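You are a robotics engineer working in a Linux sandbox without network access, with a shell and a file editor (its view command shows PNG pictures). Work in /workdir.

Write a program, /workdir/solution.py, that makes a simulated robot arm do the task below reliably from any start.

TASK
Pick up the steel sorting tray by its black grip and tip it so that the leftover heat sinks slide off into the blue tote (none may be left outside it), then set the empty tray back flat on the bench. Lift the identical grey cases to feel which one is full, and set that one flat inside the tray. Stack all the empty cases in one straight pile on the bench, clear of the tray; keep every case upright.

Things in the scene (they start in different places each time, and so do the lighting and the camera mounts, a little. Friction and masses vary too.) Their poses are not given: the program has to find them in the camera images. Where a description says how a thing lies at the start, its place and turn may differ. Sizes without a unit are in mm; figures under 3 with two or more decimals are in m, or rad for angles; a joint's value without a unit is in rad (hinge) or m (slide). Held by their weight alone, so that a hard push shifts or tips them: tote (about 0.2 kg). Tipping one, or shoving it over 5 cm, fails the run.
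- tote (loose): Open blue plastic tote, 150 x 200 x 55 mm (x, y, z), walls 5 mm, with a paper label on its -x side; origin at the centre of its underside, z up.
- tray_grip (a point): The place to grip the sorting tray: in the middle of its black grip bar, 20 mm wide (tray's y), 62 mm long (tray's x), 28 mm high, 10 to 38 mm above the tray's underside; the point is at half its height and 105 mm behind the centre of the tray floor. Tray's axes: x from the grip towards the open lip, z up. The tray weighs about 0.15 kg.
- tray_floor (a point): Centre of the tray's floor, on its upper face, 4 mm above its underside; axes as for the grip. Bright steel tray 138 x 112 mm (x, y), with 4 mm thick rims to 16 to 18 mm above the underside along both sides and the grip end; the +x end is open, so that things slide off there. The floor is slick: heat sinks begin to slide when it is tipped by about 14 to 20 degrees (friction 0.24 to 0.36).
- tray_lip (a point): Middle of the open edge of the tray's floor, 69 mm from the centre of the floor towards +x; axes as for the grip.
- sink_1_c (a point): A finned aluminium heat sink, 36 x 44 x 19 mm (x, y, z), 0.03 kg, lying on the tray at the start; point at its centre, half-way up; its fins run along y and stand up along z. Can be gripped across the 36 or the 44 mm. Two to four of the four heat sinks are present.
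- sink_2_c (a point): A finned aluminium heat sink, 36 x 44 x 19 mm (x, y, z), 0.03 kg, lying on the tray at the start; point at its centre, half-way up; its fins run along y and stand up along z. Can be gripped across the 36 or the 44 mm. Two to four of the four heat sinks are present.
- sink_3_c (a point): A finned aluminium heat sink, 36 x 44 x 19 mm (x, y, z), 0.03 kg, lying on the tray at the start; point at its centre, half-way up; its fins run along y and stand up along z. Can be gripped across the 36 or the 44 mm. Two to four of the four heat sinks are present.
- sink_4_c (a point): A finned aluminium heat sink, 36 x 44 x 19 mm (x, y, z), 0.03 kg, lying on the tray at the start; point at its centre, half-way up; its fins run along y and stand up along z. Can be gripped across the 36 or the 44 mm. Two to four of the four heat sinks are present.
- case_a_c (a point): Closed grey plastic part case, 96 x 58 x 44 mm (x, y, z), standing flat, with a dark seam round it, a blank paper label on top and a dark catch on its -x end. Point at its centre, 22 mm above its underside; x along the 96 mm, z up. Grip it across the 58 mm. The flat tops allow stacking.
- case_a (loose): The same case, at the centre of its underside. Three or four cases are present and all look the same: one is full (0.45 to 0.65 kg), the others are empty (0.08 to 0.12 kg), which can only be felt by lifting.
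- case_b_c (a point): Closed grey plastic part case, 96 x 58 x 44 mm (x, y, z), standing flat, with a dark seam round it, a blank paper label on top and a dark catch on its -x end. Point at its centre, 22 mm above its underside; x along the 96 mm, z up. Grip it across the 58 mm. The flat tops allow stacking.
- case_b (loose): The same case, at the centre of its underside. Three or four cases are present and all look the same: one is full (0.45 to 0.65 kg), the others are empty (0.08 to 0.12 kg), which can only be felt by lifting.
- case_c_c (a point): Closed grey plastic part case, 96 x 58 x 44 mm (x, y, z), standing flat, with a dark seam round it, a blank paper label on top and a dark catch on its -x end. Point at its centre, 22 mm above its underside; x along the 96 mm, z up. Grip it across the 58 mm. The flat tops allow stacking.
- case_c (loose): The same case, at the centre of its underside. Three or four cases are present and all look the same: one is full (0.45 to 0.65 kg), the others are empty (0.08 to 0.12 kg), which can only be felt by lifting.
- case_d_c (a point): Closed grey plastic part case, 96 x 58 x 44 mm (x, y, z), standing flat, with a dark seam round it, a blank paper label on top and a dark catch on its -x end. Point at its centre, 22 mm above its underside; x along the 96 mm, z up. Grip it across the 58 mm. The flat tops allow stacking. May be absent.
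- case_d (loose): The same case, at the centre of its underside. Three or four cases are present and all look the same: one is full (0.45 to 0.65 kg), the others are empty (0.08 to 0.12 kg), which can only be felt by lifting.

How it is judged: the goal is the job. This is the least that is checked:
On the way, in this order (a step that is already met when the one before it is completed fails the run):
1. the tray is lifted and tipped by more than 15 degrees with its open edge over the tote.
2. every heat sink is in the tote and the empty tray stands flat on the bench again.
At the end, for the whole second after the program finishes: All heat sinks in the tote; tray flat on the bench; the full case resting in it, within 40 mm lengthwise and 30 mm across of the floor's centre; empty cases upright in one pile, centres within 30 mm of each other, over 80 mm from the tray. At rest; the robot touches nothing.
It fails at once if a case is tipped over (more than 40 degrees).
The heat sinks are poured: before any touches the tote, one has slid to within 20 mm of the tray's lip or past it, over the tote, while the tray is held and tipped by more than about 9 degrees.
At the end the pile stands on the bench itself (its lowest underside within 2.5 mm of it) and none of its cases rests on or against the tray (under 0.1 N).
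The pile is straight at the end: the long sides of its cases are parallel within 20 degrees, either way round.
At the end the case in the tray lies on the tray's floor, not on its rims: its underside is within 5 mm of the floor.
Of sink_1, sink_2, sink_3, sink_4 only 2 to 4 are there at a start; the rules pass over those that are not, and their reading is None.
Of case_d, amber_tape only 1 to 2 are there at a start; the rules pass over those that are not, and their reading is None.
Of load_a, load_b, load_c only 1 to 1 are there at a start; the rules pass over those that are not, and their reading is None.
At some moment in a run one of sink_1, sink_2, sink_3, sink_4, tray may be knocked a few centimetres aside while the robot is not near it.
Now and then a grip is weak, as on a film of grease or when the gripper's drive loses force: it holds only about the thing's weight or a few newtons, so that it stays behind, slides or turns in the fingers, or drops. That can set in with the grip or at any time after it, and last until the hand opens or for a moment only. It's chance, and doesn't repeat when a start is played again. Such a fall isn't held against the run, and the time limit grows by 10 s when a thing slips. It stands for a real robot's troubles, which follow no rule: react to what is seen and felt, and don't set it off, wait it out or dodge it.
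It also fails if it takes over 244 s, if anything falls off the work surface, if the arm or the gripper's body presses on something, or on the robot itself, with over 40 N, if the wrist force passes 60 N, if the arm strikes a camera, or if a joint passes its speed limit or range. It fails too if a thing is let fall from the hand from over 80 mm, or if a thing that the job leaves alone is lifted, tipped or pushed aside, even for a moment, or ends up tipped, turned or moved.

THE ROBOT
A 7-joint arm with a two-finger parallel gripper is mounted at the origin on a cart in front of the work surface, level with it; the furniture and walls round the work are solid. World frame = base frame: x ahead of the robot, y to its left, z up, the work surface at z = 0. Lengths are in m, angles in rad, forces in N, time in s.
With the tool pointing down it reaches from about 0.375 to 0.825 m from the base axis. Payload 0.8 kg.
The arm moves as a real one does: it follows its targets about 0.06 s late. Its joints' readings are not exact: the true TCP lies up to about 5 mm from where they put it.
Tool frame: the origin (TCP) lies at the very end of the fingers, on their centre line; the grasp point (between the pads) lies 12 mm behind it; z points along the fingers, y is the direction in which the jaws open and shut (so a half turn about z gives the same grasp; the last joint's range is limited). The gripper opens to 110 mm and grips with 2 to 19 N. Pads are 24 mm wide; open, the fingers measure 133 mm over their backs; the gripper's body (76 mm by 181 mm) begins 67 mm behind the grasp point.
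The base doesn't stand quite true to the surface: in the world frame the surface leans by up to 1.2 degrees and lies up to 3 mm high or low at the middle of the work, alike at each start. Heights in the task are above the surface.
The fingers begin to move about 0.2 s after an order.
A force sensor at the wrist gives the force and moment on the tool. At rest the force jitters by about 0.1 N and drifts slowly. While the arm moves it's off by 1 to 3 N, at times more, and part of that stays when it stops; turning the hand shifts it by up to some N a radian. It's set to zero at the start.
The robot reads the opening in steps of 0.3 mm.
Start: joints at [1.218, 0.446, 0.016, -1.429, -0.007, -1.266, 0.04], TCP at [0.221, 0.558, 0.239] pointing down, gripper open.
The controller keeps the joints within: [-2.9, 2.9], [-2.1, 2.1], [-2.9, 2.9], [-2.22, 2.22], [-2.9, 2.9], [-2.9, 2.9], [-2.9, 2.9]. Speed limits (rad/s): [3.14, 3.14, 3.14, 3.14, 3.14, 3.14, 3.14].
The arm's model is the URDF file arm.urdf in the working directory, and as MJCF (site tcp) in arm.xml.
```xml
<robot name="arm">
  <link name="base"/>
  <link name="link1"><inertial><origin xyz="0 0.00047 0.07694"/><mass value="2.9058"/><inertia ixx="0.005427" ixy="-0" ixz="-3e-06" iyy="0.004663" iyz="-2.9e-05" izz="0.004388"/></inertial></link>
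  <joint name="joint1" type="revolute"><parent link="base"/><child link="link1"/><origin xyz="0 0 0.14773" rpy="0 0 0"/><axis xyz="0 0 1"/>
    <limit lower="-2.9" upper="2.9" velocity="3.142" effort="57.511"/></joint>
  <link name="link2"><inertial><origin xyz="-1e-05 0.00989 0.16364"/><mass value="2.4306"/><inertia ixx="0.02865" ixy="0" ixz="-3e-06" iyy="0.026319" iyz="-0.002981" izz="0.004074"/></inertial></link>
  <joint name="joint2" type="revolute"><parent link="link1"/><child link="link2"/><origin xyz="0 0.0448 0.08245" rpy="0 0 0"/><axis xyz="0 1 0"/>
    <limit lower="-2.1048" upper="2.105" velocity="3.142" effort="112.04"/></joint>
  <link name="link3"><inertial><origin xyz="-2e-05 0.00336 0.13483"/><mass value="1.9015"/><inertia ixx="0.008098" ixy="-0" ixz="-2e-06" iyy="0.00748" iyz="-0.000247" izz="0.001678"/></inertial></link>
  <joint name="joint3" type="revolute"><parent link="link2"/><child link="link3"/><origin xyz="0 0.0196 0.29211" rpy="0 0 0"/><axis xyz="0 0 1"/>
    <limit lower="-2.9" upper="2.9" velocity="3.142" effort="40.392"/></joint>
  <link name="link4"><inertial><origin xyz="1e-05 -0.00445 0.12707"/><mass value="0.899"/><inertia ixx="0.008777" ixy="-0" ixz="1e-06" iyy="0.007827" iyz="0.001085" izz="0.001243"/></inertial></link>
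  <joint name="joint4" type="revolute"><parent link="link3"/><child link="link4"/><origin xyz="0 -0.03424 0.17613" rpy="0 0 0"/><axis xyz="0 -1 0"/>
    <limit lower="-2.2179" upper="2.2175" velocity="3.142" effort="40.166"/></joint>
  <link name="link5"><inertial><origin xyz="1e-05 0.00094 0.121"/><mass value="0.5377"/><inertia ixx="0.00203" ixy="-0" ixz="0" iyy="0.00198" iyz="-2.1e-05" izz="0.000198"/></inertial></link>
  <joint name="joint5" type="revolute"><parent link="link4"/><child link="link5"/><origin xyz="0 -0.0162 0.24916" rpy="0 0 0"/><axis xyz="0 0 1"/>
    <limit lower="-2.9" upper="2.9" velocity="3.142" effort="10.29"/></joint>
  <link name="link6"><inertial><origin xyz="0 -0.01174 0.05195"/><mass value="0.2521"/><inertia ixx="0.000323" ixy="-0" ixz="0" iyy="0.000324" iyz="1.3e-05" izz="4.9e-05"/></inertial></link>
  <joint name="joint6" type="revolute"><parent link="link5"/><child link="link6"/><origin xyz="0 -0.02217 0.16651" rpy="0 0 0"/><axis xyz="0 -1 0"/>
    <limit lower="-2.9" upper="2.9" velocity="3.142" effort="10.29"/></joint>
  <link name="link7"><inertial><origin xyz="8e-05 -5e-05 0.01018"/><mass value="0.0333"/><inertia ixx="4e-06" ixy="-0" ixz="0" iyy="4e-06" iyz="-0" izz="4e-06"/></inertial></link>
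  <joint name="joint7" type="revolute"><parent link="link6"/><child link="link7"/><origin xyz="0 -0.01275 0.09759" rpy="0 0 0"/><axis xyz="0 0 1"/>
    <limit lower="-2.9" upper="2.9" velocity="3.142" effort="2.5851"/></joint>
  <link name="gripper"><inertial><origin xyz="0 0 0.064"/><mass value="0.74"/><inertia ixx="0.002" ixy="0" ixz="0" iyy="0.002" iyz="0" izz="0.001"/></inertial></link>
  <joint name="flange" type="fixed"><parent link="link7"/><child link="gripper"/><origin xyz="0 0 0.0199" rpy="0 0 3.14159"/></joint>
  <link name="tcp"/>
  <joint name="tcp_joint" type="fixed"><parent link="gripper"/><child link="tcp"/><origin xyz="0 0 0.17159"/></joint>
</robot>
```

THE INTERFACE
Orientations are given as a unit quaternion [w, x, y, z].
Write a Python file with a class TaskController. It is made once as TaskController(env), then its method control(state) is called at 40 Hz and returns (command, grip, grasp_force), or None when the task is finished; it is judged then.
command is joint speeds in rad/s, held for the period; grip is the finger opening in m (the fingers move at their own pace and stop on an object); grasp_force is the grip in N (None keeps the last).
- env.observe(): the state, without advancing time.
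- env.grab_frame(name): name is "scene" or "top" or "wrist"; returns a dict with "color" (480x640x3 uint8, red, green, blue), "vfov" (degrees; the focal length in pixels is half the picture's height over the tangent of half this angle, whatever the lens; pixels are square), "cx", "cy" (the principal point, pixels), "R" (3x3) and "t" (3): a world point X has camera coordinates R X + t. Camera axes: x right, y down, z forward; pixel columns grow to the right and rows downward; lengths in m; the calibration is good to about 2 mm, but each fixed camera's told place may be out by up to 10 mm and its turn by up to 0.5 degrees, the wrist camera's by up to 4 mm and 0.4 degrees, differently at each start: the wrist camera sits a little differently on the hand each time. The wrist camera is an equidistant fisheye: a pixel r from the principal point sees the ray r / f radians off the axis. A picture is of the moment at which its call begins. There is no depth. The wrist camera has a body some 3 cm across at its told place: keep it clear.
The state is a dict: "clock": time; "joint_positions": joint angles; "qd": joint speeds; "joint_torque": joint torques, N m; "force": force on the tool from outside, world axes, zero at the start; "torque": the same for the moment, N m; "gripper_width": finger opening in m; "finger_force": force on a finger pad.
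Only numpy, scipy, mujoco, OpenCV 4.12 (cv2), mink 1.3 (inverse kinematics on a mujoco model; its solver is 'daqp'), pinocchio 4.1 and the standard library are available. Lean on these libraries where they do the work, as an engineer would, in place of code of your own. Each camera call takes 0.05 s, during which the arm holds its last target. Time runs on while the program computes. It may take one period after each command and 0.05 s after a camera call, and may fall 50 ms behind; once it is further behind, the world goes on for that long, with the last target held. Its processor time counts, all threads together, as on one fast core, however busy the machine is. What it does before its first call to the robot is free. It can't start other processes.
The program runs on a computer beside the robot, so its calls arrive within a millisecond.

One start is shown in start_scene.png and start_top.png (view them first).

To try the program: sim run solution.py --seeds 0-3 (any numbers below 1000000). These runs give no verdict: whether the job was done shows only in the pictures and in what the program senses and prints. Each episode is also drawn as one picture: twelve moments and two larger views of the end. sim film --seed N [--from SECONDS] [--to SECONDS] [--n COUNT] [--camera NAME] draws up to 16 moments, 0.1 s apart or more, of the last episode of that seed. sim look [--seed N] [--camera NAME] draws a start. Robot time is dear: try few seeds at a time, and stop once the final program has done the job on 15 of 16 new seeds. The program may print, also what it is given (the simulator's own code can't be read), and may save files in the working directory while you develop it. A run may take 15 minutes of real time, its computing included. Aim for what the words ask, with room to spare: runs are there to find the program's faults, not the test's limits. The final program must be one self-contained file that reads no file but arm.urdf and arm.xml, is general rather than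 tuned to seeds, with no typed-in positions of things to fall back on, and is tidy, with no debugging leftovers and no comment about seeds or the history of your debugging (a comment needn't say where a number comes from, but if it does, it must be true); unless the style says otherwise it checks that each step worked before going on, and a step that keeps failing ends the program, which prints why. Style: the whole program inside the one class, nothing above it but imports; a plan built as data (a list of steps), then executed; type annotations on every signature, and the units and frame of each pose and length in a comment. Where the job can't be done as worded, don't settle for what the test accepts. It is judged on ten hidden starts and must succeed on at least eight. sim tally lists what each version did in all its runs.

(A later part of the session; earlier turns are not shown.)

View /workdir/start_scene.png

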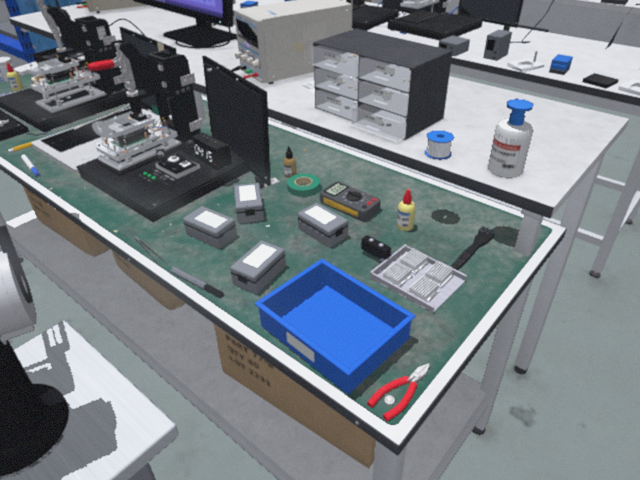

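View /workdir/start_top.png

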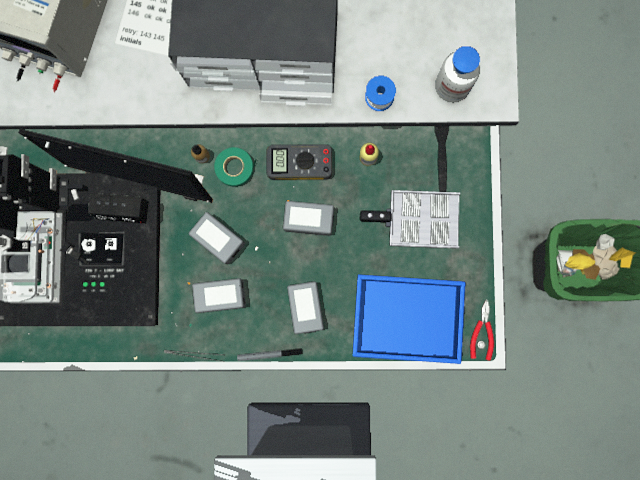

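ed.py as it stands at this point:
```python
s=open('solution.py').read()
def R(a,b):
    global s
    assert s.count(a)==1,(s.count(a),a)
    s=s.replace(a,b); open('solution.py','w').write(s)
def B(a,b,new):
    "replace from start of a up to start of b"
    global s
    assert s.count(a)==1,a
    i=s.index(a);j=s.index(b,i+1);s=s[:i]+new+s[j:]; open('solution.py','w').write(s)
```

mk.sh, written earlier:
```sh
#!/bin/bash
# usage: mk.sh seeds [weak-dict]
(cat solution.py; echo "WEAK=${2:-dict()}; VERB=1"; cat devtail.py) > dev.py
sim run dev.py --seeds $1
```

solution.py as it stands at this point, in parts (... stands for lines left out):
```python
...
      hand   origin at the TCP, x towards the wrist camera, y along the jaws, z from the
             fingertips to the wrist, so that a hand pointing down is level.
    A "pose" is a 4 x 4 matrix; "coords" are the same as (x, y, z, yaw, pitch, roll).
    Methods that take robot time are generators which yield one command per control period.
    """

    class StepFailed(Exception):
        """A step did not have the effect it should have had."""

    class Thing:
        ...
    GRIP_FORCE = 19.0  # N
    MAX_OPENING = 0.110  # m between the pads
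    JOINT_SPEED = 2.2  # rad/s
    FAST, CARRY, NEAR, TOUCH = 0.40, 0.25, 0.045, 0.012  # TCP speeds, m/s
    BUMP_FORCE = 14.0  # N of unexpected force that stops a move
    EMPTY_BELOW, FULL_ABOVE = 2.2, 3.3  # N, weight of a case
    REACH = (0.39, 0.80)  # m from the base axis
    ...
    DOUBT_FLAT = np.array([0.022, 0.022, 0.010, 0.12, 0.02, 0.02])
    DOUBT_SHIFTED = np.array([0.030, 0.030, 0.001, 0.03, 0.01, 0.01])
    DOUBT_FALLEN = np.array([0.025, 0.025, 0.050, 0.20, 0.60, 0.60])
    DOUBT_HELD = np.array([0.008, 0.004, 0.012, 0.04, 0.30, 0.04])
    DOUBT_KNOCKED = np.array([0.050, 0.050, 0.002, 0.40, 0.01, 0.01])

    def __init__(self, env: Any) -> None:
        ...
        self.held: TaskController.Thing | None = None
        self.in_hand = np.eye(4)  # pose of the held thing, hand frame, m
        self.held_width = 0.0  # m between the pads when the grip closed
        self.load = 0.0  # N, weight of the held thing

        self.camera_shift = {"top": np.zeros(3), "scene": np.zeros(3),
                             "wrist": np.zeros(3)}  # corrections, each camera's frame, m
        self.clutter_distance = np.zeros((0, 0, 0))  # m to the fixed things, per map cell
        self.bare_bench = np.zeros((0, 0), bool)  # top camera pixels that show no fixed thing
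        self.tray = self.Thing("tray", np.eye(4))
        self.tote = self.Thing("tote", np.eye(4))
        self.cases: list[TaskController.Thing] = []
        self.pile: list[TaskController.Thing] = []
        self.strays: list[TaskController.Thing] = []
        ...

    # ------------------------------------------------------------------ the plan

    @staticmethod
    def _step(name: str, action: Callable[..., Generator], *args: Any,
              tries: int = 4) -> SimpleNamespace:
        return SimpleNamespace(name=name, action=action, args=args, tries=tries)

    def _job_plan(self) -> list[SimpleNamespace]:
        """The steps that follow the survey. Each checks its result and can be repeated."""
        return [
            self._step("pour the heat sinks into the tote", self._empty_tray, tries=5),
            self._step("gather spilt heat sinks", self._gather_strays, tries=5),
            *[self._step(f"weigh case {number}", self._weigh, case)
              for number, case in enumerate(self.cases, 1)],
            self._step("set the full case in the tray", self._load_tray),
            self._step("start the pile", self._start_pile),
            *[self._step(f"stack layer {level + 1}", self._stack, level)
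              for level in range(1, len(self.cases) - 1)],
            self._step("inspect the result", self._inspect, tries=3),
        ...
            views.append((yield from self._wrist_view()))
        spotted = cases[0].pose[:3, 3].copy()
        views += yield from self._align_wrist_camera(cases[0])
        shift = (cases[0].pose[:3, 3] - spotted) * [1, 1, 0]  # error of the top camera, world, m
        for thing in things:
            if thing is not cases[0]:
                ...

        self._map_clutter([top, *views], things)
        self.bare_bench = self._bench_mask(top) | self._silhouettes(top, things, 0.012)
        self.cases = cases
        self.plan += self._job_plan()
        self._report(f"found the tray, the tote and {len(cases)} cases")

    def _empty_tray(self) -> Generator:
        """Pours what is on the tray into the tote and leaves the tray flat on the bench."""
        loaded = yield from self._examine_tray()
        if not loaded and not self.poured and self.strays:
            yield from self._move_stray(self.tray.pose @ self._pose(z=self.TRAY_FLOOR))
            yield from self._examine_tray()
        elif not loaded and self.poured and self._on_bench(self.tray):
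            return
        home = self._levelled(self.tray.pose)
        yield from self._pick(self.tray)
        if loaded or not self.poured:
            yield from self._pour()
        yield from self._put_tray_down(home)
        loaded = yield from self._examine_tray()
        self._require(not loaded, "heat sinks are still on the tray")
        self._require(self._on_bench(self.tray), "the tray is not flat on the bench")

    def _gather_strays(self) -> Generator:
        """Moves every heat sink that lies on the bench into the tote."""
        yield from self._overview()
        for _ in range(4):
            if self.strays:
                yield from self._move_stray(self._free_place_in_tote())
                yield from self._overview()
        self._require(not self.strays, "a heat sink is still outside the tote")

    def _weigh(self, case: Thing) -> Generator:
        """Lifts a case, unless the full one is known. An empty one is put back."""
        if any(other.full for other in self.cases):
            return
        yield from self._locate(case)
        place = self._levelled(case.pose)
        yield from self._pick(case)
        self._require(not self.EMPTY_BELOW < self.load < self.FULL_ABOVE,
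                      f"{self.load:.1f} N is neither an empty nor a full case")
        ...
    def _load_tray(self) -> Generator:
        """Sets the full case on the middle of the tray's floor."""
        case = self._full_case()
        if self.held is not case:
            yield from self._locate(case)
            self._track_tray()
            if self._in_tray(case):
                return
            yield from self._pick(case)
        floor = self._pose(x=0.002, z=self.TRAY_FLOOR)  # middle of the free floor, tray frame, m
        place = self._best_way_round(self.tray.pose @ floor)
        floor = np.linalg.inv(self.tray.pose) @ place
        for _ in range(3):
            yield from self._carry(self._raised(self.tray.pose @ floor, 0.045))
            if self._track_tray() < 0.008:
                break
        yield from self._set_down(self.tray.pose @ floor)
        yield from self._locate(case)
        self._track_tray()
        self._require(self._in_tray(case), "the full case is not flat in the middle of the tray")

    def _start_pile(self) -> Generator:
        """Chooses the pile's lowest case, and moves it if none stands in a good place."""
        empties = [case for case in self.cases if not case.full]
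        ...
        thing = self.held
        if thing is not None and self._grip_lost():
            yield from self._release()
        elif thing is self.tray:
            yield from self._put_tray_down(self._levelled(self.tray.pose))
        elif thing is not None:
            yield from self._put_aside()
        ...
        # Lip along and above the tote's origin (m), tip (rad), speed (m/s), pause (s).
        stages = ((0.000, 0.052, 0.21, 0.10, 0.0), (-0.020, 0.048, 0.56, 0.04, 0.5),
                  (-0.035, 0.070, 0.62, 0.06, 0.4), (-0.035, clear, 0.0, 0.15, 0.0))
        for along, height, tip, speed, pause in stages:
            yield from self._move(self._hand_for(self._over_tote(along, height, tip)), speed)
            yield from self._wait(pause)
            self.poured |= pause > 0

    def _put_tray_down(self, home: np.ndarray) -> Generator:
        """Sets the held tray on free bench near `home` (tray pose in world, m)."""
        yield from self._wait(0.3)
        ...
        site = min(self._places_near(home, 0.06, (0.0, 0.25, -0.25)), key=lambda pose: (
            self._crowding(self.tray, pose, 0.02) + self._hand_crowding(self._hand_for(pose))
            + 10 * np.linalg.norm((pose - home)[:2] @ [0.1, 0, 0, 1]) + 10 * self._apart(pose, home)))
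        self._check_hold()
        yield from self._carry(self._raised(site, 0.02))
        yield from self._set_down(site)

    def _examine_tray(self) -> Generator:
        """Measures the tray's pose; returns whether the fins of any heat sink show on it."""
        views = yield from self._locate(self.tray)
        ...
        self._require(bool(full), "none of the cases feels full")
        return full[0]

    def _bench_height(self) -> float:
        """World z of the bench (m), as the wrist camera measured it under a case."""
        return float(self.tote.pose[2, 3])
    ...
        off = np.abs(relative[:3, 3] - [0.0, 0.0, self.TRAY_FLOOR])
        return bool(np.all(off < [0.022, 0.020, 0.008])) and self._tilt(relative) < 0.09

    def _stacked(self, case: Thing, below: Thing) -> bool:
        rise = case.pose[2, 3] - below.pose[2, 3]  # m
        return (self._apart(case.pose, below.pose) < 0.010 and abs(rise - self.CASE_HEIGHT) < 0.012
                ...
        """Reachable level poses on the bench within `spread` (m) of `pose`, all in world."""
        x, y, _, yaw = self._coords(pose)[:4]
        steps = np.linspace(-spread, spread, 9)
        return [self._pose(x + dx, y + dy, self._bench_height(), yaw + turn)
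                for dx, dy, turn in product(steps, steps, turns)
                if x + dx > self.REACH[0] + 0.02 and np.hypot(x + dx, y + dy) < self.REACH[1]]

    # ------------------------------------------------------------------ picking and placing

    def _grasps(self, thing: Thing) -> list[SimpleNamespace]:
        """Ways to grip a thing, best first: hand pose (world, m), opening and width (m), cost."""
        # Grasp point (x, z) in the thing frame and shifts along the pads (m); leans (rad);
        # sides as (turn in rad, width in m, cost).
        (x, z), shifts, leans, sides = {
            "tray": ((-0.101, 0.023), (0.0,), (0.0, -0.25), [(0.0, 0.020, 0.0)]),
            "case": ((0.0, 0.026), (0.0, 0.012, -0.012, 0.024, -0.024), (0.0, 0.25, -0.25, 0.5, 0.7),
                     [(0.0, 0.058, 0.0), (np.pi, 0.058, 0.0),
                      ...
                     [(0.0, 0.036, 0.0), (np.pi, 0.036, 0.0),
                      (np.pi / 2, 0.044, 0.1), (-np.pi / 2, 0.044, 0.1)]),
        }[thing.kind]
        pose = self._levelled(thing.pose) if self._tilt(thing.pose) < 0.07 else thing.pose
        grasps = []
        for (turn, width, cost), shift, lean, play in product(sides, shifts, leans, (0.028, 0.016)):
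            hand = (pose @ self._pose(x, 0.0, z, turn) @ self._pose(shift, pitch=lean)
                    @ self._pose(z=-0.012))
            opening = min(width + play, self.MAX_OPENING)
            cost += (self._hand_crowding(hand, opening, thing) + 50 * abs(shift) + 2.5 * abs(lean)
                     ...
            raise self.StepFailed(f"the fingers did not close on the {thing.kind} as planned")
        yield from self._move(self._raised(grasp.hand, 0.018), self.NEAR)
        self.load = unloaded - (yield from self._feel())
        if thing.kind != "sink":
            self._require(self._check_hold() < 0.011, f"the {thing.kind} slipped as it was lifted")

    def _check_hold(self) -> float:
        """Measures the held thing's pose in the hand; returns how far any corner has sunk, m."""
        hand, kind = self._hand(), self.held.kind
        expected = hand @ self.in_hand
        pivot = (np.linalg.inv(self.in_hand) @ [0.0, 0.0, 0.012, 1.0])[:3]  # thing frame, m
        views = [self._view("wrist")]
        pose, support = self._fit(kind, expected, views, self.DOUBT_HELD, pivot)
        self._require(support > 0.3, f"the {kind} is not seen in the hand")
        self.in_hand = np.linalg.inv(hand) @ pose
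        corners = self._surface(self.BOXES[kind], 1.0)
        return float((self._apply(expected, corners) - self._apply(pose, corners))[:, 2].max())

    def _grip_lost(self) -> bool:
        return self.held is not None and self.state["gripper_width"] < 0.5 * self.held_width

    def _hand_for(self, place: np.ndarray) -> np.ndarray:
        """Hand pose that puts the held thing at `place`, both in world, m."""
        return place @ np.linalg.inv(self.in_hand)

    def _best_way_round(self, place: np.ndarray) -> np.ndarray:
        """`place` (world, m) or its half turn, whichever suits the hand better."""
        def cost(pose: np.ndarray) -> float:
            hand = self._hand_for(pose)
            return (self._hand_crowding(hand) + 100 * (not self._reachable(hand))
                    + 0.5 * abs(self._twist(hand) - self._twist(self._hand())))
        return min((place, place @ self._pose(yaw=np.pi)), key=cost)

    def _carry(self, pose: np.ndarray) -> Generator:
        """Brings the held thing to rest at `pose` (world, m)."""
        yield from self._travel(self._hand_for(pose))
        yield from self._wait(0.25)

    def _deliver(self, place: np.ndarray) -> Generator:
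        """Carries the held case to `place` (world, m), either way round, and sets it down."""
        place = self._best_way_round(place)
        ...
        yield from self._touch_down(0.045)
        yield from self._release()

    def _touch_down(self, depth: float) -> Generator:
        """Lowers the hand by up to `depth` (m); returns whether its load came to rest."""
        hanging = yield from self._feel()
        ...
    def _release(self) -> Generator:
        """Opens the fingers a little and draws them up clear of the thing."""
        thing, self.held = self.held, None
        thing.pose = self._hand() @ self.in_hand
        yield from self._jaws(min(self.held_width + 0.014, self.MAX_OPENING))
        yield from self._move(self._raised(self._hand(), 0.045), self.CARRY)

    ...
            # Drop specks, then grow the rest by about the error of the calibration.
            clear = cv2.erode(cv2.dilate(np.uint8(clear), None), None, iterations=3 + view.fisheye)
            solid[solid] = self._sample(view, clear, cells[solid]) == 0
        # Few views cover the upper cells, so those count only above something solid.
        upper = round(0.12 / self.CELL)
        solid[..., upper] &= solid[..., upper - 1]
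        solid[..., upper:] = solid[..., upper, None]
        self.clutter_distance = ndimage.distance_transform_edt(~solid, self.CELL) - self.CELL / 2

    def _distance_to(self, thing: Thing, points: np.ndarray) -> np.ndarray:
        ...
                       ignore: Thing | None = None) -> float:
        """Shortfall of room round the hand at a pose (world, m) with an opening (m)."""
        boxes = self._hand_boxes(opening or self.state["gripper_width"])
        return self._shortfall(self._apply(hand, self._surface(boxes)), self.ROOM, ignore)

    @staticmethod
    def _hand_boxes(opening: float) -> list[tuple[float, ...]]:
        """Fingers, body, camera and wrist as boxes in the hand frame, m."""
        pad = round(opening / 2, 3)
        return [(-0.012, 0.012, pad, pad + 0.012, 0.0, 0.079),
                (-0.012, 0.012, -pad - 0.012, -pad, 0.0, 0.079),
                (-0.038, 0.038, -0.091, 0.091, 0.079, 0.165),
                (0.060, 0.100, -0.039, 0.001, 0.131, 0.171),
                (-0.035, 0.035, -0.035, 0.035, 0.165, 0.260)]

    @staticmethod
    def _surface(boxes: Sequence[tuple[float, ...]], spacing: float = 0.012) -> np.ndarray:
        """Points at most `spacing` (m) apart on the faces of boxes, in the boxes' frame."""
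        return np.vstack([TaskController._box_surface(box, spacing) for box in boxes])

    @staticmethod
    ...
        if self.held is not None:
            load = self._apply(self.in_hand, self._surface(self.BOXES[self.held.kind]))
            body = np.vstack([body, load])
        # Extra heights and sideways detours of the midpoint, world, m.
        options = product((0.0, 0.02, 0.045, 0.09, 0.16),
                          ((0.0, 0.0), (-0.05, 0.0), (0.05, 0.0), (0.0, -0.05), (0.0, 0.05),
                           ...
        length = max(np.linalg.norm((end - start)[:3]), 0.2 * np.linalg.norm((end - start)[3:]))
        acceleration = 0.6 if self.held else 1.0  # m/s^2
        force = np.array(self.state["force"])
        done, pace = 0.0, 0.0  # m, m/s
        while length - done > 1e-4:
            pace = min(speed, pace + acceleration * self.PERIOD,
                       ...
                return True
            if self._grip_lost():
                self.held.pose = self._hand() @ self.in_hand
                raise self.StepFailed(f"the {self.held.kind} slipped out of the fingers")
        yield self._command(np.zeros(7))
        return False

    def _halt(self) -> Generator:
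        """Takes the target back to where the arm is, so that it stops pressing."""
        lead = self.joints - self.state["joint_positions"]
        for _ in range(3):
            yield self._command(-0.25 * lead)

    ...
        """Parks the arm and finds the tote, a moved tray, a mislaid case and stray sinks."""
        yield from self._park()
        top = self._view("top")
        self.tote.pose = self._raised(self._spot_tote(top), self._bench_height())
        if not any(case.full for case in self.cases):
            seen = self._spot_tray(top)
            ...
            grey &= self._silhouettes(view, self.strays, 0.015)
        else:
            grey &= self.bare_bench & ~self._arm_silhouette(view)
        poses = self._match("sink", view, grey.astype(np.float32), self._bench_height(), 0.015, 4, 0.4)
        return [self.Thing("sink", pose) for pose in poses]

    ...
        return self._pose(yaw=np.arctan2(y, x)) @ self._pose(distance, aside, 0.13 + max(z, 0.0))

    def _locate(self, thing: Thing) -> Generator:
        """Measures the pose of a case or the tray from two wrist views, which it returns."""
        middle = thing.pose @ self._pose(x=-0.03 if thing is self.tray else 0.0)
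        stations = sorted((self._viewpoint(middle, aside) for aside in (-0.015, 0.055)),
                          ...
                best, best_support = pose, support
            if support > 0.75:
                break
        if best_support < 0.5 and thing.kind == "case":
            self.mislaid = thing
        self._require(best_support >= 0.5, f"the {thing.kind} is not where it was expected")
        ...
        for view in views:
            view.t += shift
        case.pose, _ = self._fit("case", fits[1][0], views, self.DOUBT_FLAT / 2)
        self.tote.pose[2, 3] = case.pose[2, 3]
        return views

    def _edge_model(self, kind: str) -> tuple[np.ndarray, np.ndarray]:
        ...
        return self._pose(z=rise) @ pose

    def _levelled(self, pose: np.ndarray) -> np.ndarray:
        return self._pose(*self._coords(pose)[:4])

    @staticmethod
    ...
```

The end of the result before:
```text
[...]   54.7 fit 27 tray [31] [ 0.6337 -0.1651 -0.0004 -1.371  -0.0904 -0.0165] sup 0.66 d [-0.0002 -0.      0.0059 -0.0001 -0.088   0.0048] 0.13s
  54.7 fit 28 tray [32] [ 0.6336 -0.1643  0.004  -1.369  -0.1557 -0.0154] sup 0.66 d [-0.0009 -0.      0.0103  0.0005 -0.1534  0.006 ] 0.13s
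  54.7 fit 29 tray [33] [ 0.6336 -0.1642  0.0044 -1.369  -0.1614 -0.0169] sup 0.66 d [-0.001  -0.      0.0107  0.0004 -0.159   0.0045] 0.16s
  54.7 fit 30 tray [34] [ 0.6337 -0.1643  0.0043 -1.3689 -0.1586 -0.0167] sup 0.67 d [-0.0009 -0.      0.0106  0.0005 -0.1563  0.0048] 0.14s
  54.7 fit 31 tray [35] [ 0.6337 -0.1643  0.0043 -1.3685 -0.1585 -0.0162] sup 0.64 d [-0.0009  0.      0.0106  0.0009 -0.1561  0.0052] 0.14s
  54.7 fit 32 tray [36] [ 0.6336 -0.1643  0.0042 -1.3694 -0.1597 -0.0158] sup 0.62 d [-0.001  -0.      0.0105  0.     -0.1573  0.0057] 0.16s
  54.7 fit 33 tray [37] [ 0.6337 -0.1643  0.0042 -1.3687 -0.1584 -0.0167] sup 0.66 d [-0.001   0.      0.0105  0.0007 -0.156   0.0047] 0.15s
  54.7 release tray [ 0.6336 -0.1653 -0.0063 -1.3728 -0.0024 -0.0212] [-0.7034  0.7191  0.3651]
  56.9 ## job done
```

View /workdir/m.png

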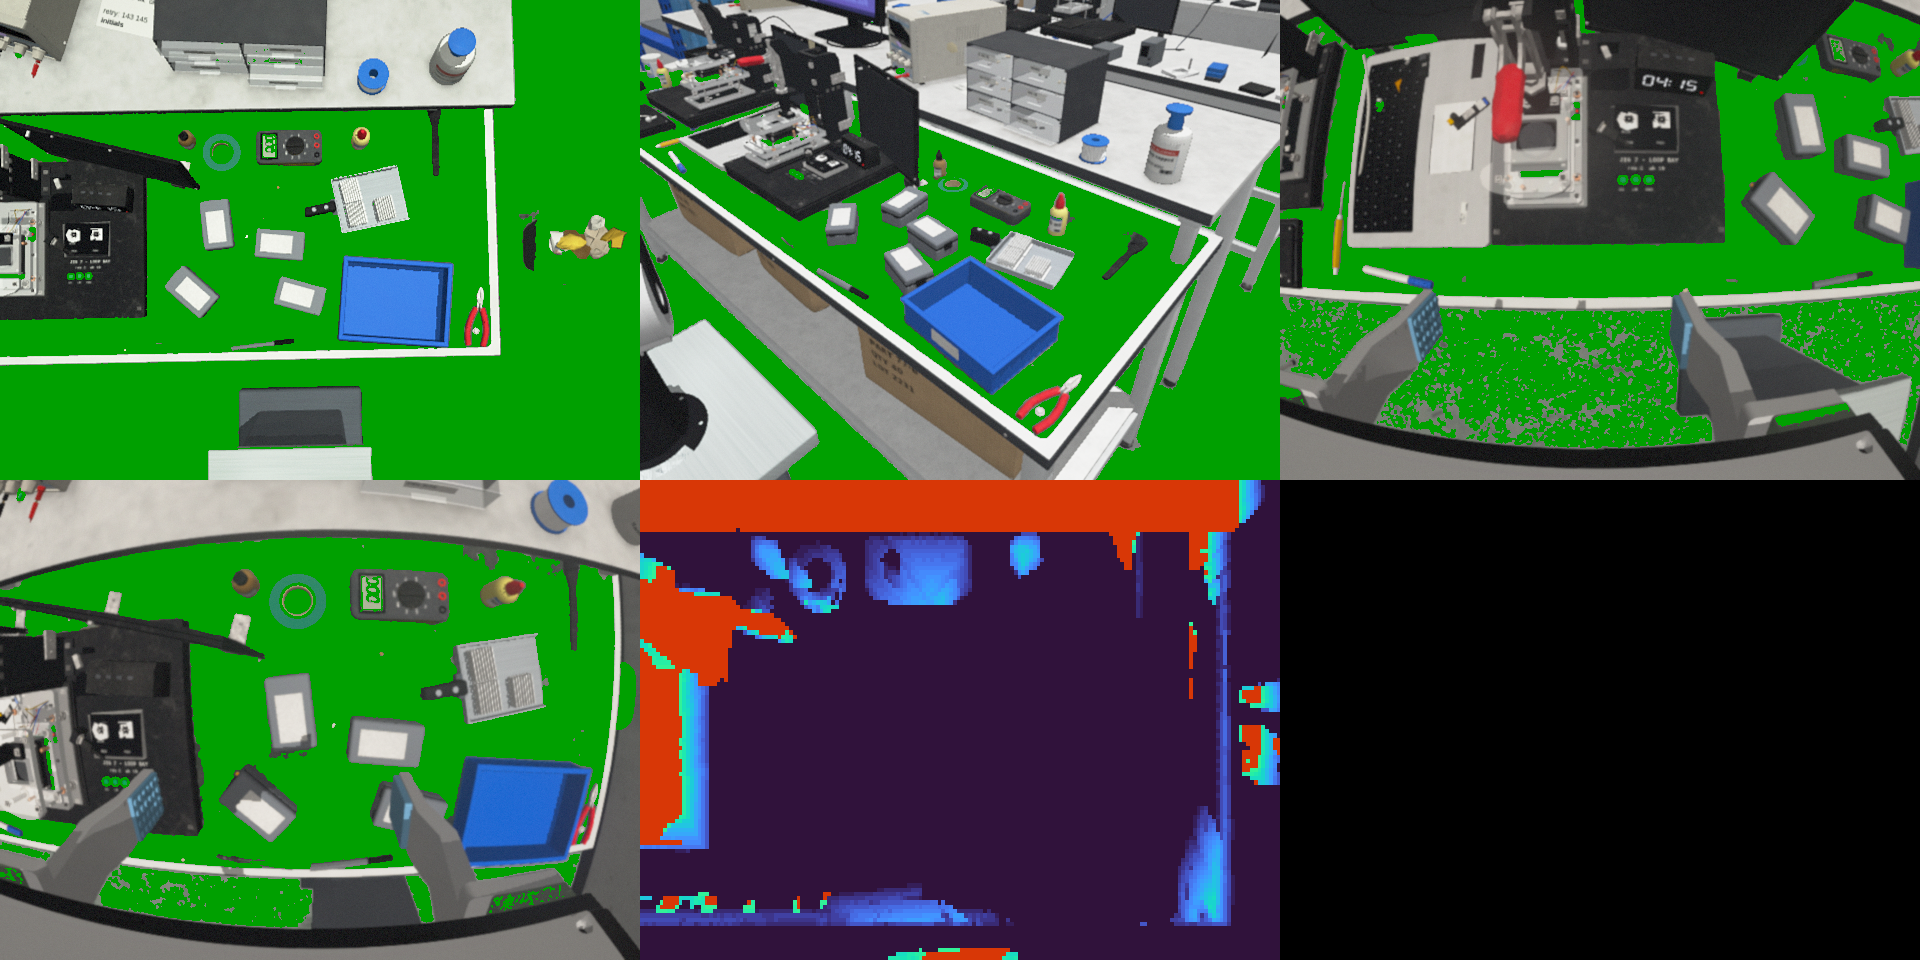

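```bash
cd /workdir; python - <<'E'
from ed import *
R('''    Methods that take robot time are generators which yield one command per control period.
''','''    Methods that take robot time are generators which yield one command per control period.

    The empty tray is heavier at its grip: set down flat and let go, it rocks back about 9 degrees
    on to the end of the grip. It lies flat again once the full case is in it.
''')
R("FAST, CARRY, NEAR, TOUCH = 0.40, 0.25, 0.045, 0.012","FAST, CARRY, NEAR, TOUCH = 0.40, 0.14, 0.045, 0.012")
R("    DOUBT_HELD = np.array([0.008, 0.004, 0.012, 0.04, 0.30, 0.04])\n","""    DOUBT_HELD = np.array([0.004, 0.003, 0.005, 0.03, 0.08, 0.02])
    DOUBT_SLIPPED = np.array([0.020, 0.003, 0.028, 0.03, 0.80, 0.03])
""")
R('''        self.load = 0.0  # N, weight of the held thing
''','''        self.load = 0.0  # N, weight of the held thing
        self.marks = np.zeros((2, 0, 2))  # wrist pixels on the bright and dark side of its markings
''')
R('''        self.clutter_distance = np.zeros''','''        self.bench = np.eye(4)  # a frame on the bench's surface, z along its normal; world, m
        self.clutter_distance = np.zeros''')
R('''        shift = (cases[0].pose[:3, 3] - spotted) * [1, 1, 0]  #''','''        shift = cases[0].pose[:3, 3] - spotted  #''')
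R('''        self.tote.pose[2, 3] = case.pose[2, 3]
''','')
R('''        self.cases = cases
''','''        self.bench = self._pose(*cases[0].pose[:3, 3])
        self.cases = cases
''')
B('''        loaded = yield from self._examine_tray()
        if not loaded and not''','''    def _gather_strays''','''        loaded = yield from self._examine_tray()
        if loaded and self._tilt(self.tray.pose) < 0.04:  # Lying flat, it shows the bench's lean.
            self.bench = self.tray.pose @ self._pose(yaw=-self._coords(self.tray.pose)[3])
        if not loaded and not self.poured and self.strays:
            yield from self._move_stray(self._tray_floor())
            yield from self._examine_tray()
        elif not loaded and self.poured and self._tray_on_bench():
            return
        yield from self._pick(self.tray)
        if loaded or not self.poured:
            yield from self._pour()
        site = yield from self._tray_site()
        yield from self._carry(self._raised(site, 0.02))
        yield from self._set_down(site)
        loaded = yield from self._examine_tray()
        self._require(not loaded, "heat sinks are still on the tray")
        self._require(self._tray_on_bench(), "the tray does not rest on the bench")
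        if not self._on_bench(self.tray):
            self._report("the empty tray was set down flat, but has rocked back on to its grip")

''')
B('''        if self.held is not case:
''','''    def _start_pile''','''        if self.held is not case:
            yield from self._locate(case)
            if self._apart(case.pose, self.tray.pose) < 0.06 and self._tray_loaded():
                return
            yield from self._pick(case)
        turn = np.linalg.inv(self._tray_floor()) @ self._best_way_round(self._tray_floor())
        for _ in range(3):
            yield from self._carry(self._raised(self._tray_floor() @ turn, 0.05))
            if self._track_tray() < 0.008:
                break
        yield from self._set_down(self._tray_floor() @ turn)
        yield from self._locate(case)
        self._require(self._tray_loaded(), "the full case is not flat in the middle of a flat tray")

''')
R('''        elif thing is self.tray:
            yield from self._put_tray_down(self._levelled(self.tray.pose))''','''        elif thing is self.tray:
            yield from self._rescue_tray()''')
R('''        for along, height, tip, speed, pause in stages:
''','''        for along, height, tip, speed, pause in stages:
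            self._check_hold()
''')
B('''    def _put_tray_down''','''    def _examine_tray''','''    def _tray_site(self) -> Generator:
        """Returns a free pose on the bench (world, m) for the held tray, near where it began."""
        yield from self._wait(0.2)
        self.strays = self._spot_strays(self._view("top"))
        home = self.tray_home
        return self._cheapest(self._places_near(home, 0.06, (0.0, 0.25, -0.25)), lambda pose: (
            40 * self._apart(pose, home) + 3 * abs(pose[:3, 0] @ home[:3, 1])), lambda pose: (
            self._crowding(self.tray, pose, 0.018) + self._hand_crowding(self._hand_for(pose), 0.034)))

    def _rescue_tray(self) -> Generator:
        """Brings a tray that swings in the fingers back to the bench, supported on the way."""
        lip = (self._hand() @ self.in_hand @ self._pose(x=self.TRAY_LIP))[:3, 3]  # world, m
        self.in_hand = self._pose(-self.TRAY_GRASP[0], 0.0, self.PAD_DEPTH - self.TRAY_GRASP[1])
        self.marks = self.marks[:, :0]
        hand = self._hand()
        if self._distance_to(self.tote, np.array([*lip[:2], self.TOTE_HEIGHT / 2])) < 0:
            # The tote's rim levers the lip up; the tray then slides off it, leading side raised.
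            rest = self._over_tote(-0.035, self.TOTE_HEIGHT + 0.007, -0.07)
            side = np.sign(rest[:3, 1] @ (self.tray_home - rest)[:3, 3])
            hand = self._hand_for(rest @ self._pose(roll=0.08 * side))
            yield from self._move(hand, self.NEAR)
        site = self._hand_for((yield from self._tray_site()))
        if self._apart(hand @ self.in_hand, self.tray.pose) < 0.01:  # It has not gone anywhere yet.
            site = self._hand_for(self.tray.pose)
        above = self._coords(site)
        above[2], above[4:] = hand[2, 3], self._coords(hand)[4:]
        yield from self._move(self._pose(*above), 0.08)
        yield from self._move(self._raised(site, 0.008), self.NEAR)
        yield from self._move(site, self.TOUCH, until=lambda: self.state["force"][2] > 6.0)
        yield from self._release()

    def _tray_floor(self) -> np.ndarray:
        """World pose (m) of the middle of the tray's free floor when the tray lies flat."""
        return self._on_surface(self.tray.pose) @ self._pose(x=0.002, z=self.TRAY_FLOOR)

''')
B('''    def _bench_height''','''    def _stacked''','''    def _on_surface(self, pose: np.ndarray) -> np.ndarray:
        """A world pose (m) laid flat on the bench."""
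        x, y, _, yaw = self._coords(np.linalg.inv(self.bench) @ pose)[:4]
        return self.bench @ self._pose(x, y, 0.0, yaw)

    def _on_bench(self, thing: Thing) -> bool:
        """Whether a thing lies flat on the bench."""
        relative = np.linalg.inv(self.bench) @ thing.pose
        return self._tilt(relative) < 0.08 and relative[2, 3] < 0.012

    def _tray_on_bench(self) -> bool:
        """Whether the tray stands on the bench alone, flat or rocked back on to its grip."""
        heel = np.linalg.inv(self.bench) @ self.tray.pose @ self._pose(x=-self.TRAY_LIP)
        _, _, z, _, pitch, roll = self._coords(heel)
        return abs(z) < 0.006 and abs(roll) < 0.06 and -self.TRAY_ROCK - 0.04 < pitch < 0.04

    def _tray_loaded(self) -> bool:
        """Whether the tray, below the hand, lies flat with the full case on its floor's middle."""
        self.tray.pose = self._on_surface(self.tray.pose)
        self._track_tray()
        relative = np.linalg.inv(self._tray_floor()) @ self._full_case().pose
        return (self._on_bench(self.tray) and self._tilt(relative) < 0.09
                and bool(np.all(np.abs(relative[:3, 3]) < [0.018, 0.018, 0.008])))

''')
R('''        return [self._pose(x + dx, y + dy, self._bench_height(), yaw + turn)''','''        return [self._on_surface(self._pose(x + dx, y + dy, 0.0, yaw + turn))''')
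R('''    # ------------------------------------------------------------------ picking and placing
''','''    @staticmethod
    def _cheapest(options: Sequence[Any], effort: Callable[[Any], float],
                  trouble: Callable[[Any], float]) -> Any:
        """The option with the least effort plus trouble; trouble is never negative, but slow."""
        best, least = None, np.inf
        for option in sorted(options, key=effort):
            if effort(option) >= least:
                break
            cost = effort(option) + trouble(option)
            if cost < least:
                best, least = option, cost
        return best

    # ------------------------------------------------------------------ picking and placing
''')
R('''    LABEL = (''','''    TRAY_GRASP = (-0.101, 0.023)  # (x, z) of the middle of the grip, tray frame, m
    TRAY_ROCK = 0.158  # rad by which the empty tray rocks back
    PAD_DEPTH = 0.012  # z of the grasp point, hand frame, m
    LABEL = (''')
R('"tray": ((-0.101, 0.023), (0.0,), (0.0, -0.25),','"tray": (self.TRAY_GRASP, (0.0,), (0.0, -0.25, 0.3),')
R("@ self._pose(z=-0.012))","@ self._pose(z=-self.PAD_DEPTH))")
R("self._tilt(thing.pose) < 0.07 else","self._tilt(thing.pose) < 0.09 else")
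B('''        if thing.kind != "sink":
            self._require(self._check_hold()''','''    def _grip_lost''','''        if thing.kind != "sink":
            self._check_hold()

    def _check_hold(self) -> None:
        """Fails the step if the held thing has slipped since it was last measured."""
        self._require(self._measure_hold() < 0.011, f"the {self.held.kind} slipped in the fingers")

    def _measure_hold(self) -> float:
        """Updates the held thing's pose in the hand; returns how far any corner has sunk, m."""
        hand, kind = self._hand(), self.held.kind
        expected = hand @ self.in_hand
        pivot = (np.linalg.inv(self.in_hand) @ [0.0, 0.0, self.PAD_DEPTH, 1.0])[:3]  # thing frame, m
        view = self._view("wrist")
        fits = [self._fit(kind, expected, [view], self.DOUBT_HELD, pivot)]
        if fits[0][1] < (0.55 if kind == "tray" else 0.7):
            fits += [self._fit(kind, expected, [view], self.DOUBT_SLIPPED * scale, pivot)
                     for scale in (0.5, 1.0)]
        pose, support = max(fits, key=lambda fit: fit[1])
        self._require(support > 0.35, f"the {kind} is not seen in the hand")
        self.in_hand = np.linalg.inv(hand) @ pose

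        # The crosswise edges of the label or of the rivets shift with any slide or swing.
        points, normals = self.edges[kind]
        chosen = (points[:, 2] == points[:, 2].max()) & (np.abs(normals[:, 0]) > 0.4)
        sides = points[chosen] + np.array([-0.002, 0.002])[:, None, None] * normals[chosen]
        self.marks = self._project(view, self._apply(pose, sides))
        self.marks = self.marks[:, self._marks_seen(view)]
        corners = self._surface(self.BOXES[kind], 1.0)
        return float((self._apply(expected, corners) - self._apply(pose, corners))[:, 2].max())

    def _marks_seen(self, view: SimpleNamespace) -> np.ndarray:
        """Which of the held thing's markings are in their place in a wrist view."""
        bright, dark = ndimage.map_coordinates(view.shade.T, np.moveaxis(self.marks, -1, 0), order=1)
        return bright - dark > 0.15

''')
B('''        self._check_hold()
        yield from self._move(self._hand_for(self._raised(place, 0.008))''','''    def _touch_down''','''        self._measure_hold()
        yield from self._move(self._hand_for(self._raised(place, 0.007)), self.NEAR)
        if not (yield from self._touch_down(0.016)):
            # In a weak grip the fingers slide on without much force once the thing has landed.
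            self._require(self._measure_hold() < -0.003,
                          f"nothing bears the {self.held.kind} where it should stand")
        yield from self._wait(0.3)
        yield from self._release()

    def _put_aside(self) -> Generator:
        """Sets the held case or sink back, or on the nearest free piece of bench."""
        thing, pose = self.held, self._hand() @ self.in_hand
        self.marks = self.marks[:, :0]
        if self._apart(pose, thing.pose) > 0.01:
            site = self._cheapest(
                self._places_near(pose, 0.12, (0.0,)), lambda place: 40 * self._apart(place, pose),
                lambda place: (self._crowding(thing, place, 0.010)
                               + self._hand_crowding(self._hand_for(place))))
            yield from self._carry(self._raised(site, 0.02))
        yield from self._touch_down(0.10)
        yield from self._release()

''')
R('''        thing.pose = self._hand() @ self.in_hand
        yield from self._jaws(min''','''        thing.pose, self.marks = self._hand() @ self.in_hand, self.marks[:, :0]
        yield from self._jaws(min''')
R('''        self.clutter_distance = ndimage.dist''','''        pieces, _ = ndimage.label(solid)
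        solid &= np.isin(pieces, pieces[..., :2])
        self.clutter_distance = ndimage.dist''')
R("so those count only above something solid.","so a cell counts only if it is borne from below.")
R('''        return self._shortfall(self._apply(hand, self._surface(boxes)), self.ROOM, ignore)''','''        points = self._apply(hand, self._surface(boxes))
        lowest = self._apply(np.linalg.inv(self.bench), points)[:, 2].min()  # m above the bench
        return self._shortfall(points, self.ROOM, ignore) + 3000 * max(0.0, 0.004 - lowest)''')
B('''        # Extra heights and sideways''','''    def _park''','''
        def route(rise: float, detour: tuple[float, float]) -> np.ndarray:
            corners = np.array([start, (start + end) / 2, end])
            corners[:, 2] = max(start[2], end[2]) + rise
            corners[1, :2] += detour
            too_near = self.REACH[0] / np.hypot(*corners[1, :2])
            corners[1, :2] *= max(too_near, 1.0)
            return corners if any(detour) or too_near > 1.0 else corners[::2]

        def trouble(option: tuple[float, tuple[float, float]]) -> float:
            corners = route(*option)
            path = np.linspace(corners[:-1], corners[1:], 18 // (len(corners) - 1)).reshape(-1, 6)
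            return self._shortfall(self._apply(self._poses(path), body).reshape(-1, 3), self.ROOM, None)

        # Extra heights and sideways detours of the midpoint, world, m.
        options = list(product((0.0, 0.02, 0.04, 0.06, 0.10, 0.16), (
            (0.0, 0.0), (-0.05, 0.0), (0.05, 0.0), (0.0, -0.05), (0.0, 0.05), (-0.08, -0.08))))
        given = self._shortfall(self._apply(self._poses(np.array([start, end])), body).reshape(-1, 3),
                                self.ROOM, None)
        best = self._cheapest(options, lambda option: 40 * option[0] + 20 * np.hypot(*option[1]),
                              lambda option: max(0.0, trouble(option) - min(given, 5.0)))
        for coords in (*route(*best), end):
            yield from self._move(self._pose(*coords), self.CARRY if self.held else self.FAST)

''')
R('''                raise self.StepFailed(f"the {self.held.kind} slipped out of the fingers")
''','''                raise self.StepFailed(f"the {self.held.kind} slipped out of the fingers")
            if self.marks.size and done > glanced + self.GLANCE:
                glanced = done
                if self._marks_seen(self._view("wrist")).mean() < 0.6:
                    yield from self._wait(0.25)
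                    self._check_hold()
                    pace = 0.0
''')
R("done, pace = 0.0, 0.0  # m, m/s","done, glanced, pace = 0.0, 0.0, 0.0  # m along the move, m along the move, m/s")
R('''    BUMP_FORCE =''','''    GLANCE = 0.03  # m of carrying between looks at the load
    BUMP_FORCE =''')
R("self._raised(self._spot_tote(top), self._bench_height())","self._on_surface(self._spot_tote(top))")
R("self._bench_height(), 0.015","self.bench[2, 3], 0.015")
R('''        return self._pose(*self._coords(pose)[:4])''','''        """A world pose turned parallel to the bench."""
        levelled = self._on_surface(pose)
        levelled[:3, 3] = pose[:3, 3]
        return levelled''')
R('''        self.tote = self.Thing("tote", np.eye(4))
''','''        self.tray_home = np.eye(4)  # where the tray stood at first; world, m
        self.tote = self.Thing("tote", np.eye(4))
''')
R('''        self.cases = cases
''','''        self.cases, self.tray_home = cases, self.tray.pose.copy()
''')
B('''        """Measures the pose of a case or the tray from two''','''        if best_support < 0.5 and''','''        """Measures the pose of a case or the tray; returns the one or two wrist views used."""
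        middle = thing.pose @ self._pose(x=-0.03 if thing is self.tray else 0.0)
        guess = self._levelled(thing.pose)
        searches = [(guess, self.DOUBT_FLAT)]
        if thing is self.tray:
            guess, heel = self._on_surface(guess), self._pose(x=-self.TRAY_LIP)
            rocked = guess @ heel @ self._pose(pitch=-self.TRAY_ROCK) @ np.linalg.inv(heel)
            searches = list(product((guess, rocked), [self.DOUBT_FLAT]))
        self.opening = self.MAX_OPENING
        views = []
        for aside in (0.015, -0.045):  # m
            yield from self._travel(self._viewpoint(middle, aside))
            views.append((yield from self._wrist_view()))
            best, best_support = max((self._fit(thing.kind, start, views, doubt)
                                      for start, doubt in searches), key=lambda fit: fit[1])
            if best_support > (0.82 if thing is self.tray else 0.72) and thing is not self.mislaid:
                thing.pose = best
                return views
        searches = [(start, self.DOUBT_KNOCKED + self.DOUBT_FLAT / 2) for start, _ in searches]
        searches += [(self._raised(guess, 0.02) @ self._pose(pitch=pitch), self.DOUBT_FALLEN * scale)
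                     for scale, pitch in product((0.6, 1.0), (0.0, -0.45, 0.45))]
        for start, doubt in searches:
            if best_support < 0.8:
                best, best_support = max((best, best_support), self._fit(thing.kind, start, views, doubt),
                                         key=lambda fit: fit[1])
''')
E
sed -i 's/_check_hold/_measure_hold/g' devtail.py
time ./mk.sh 2; cat $(ls -t d/log_*|head -1)
```

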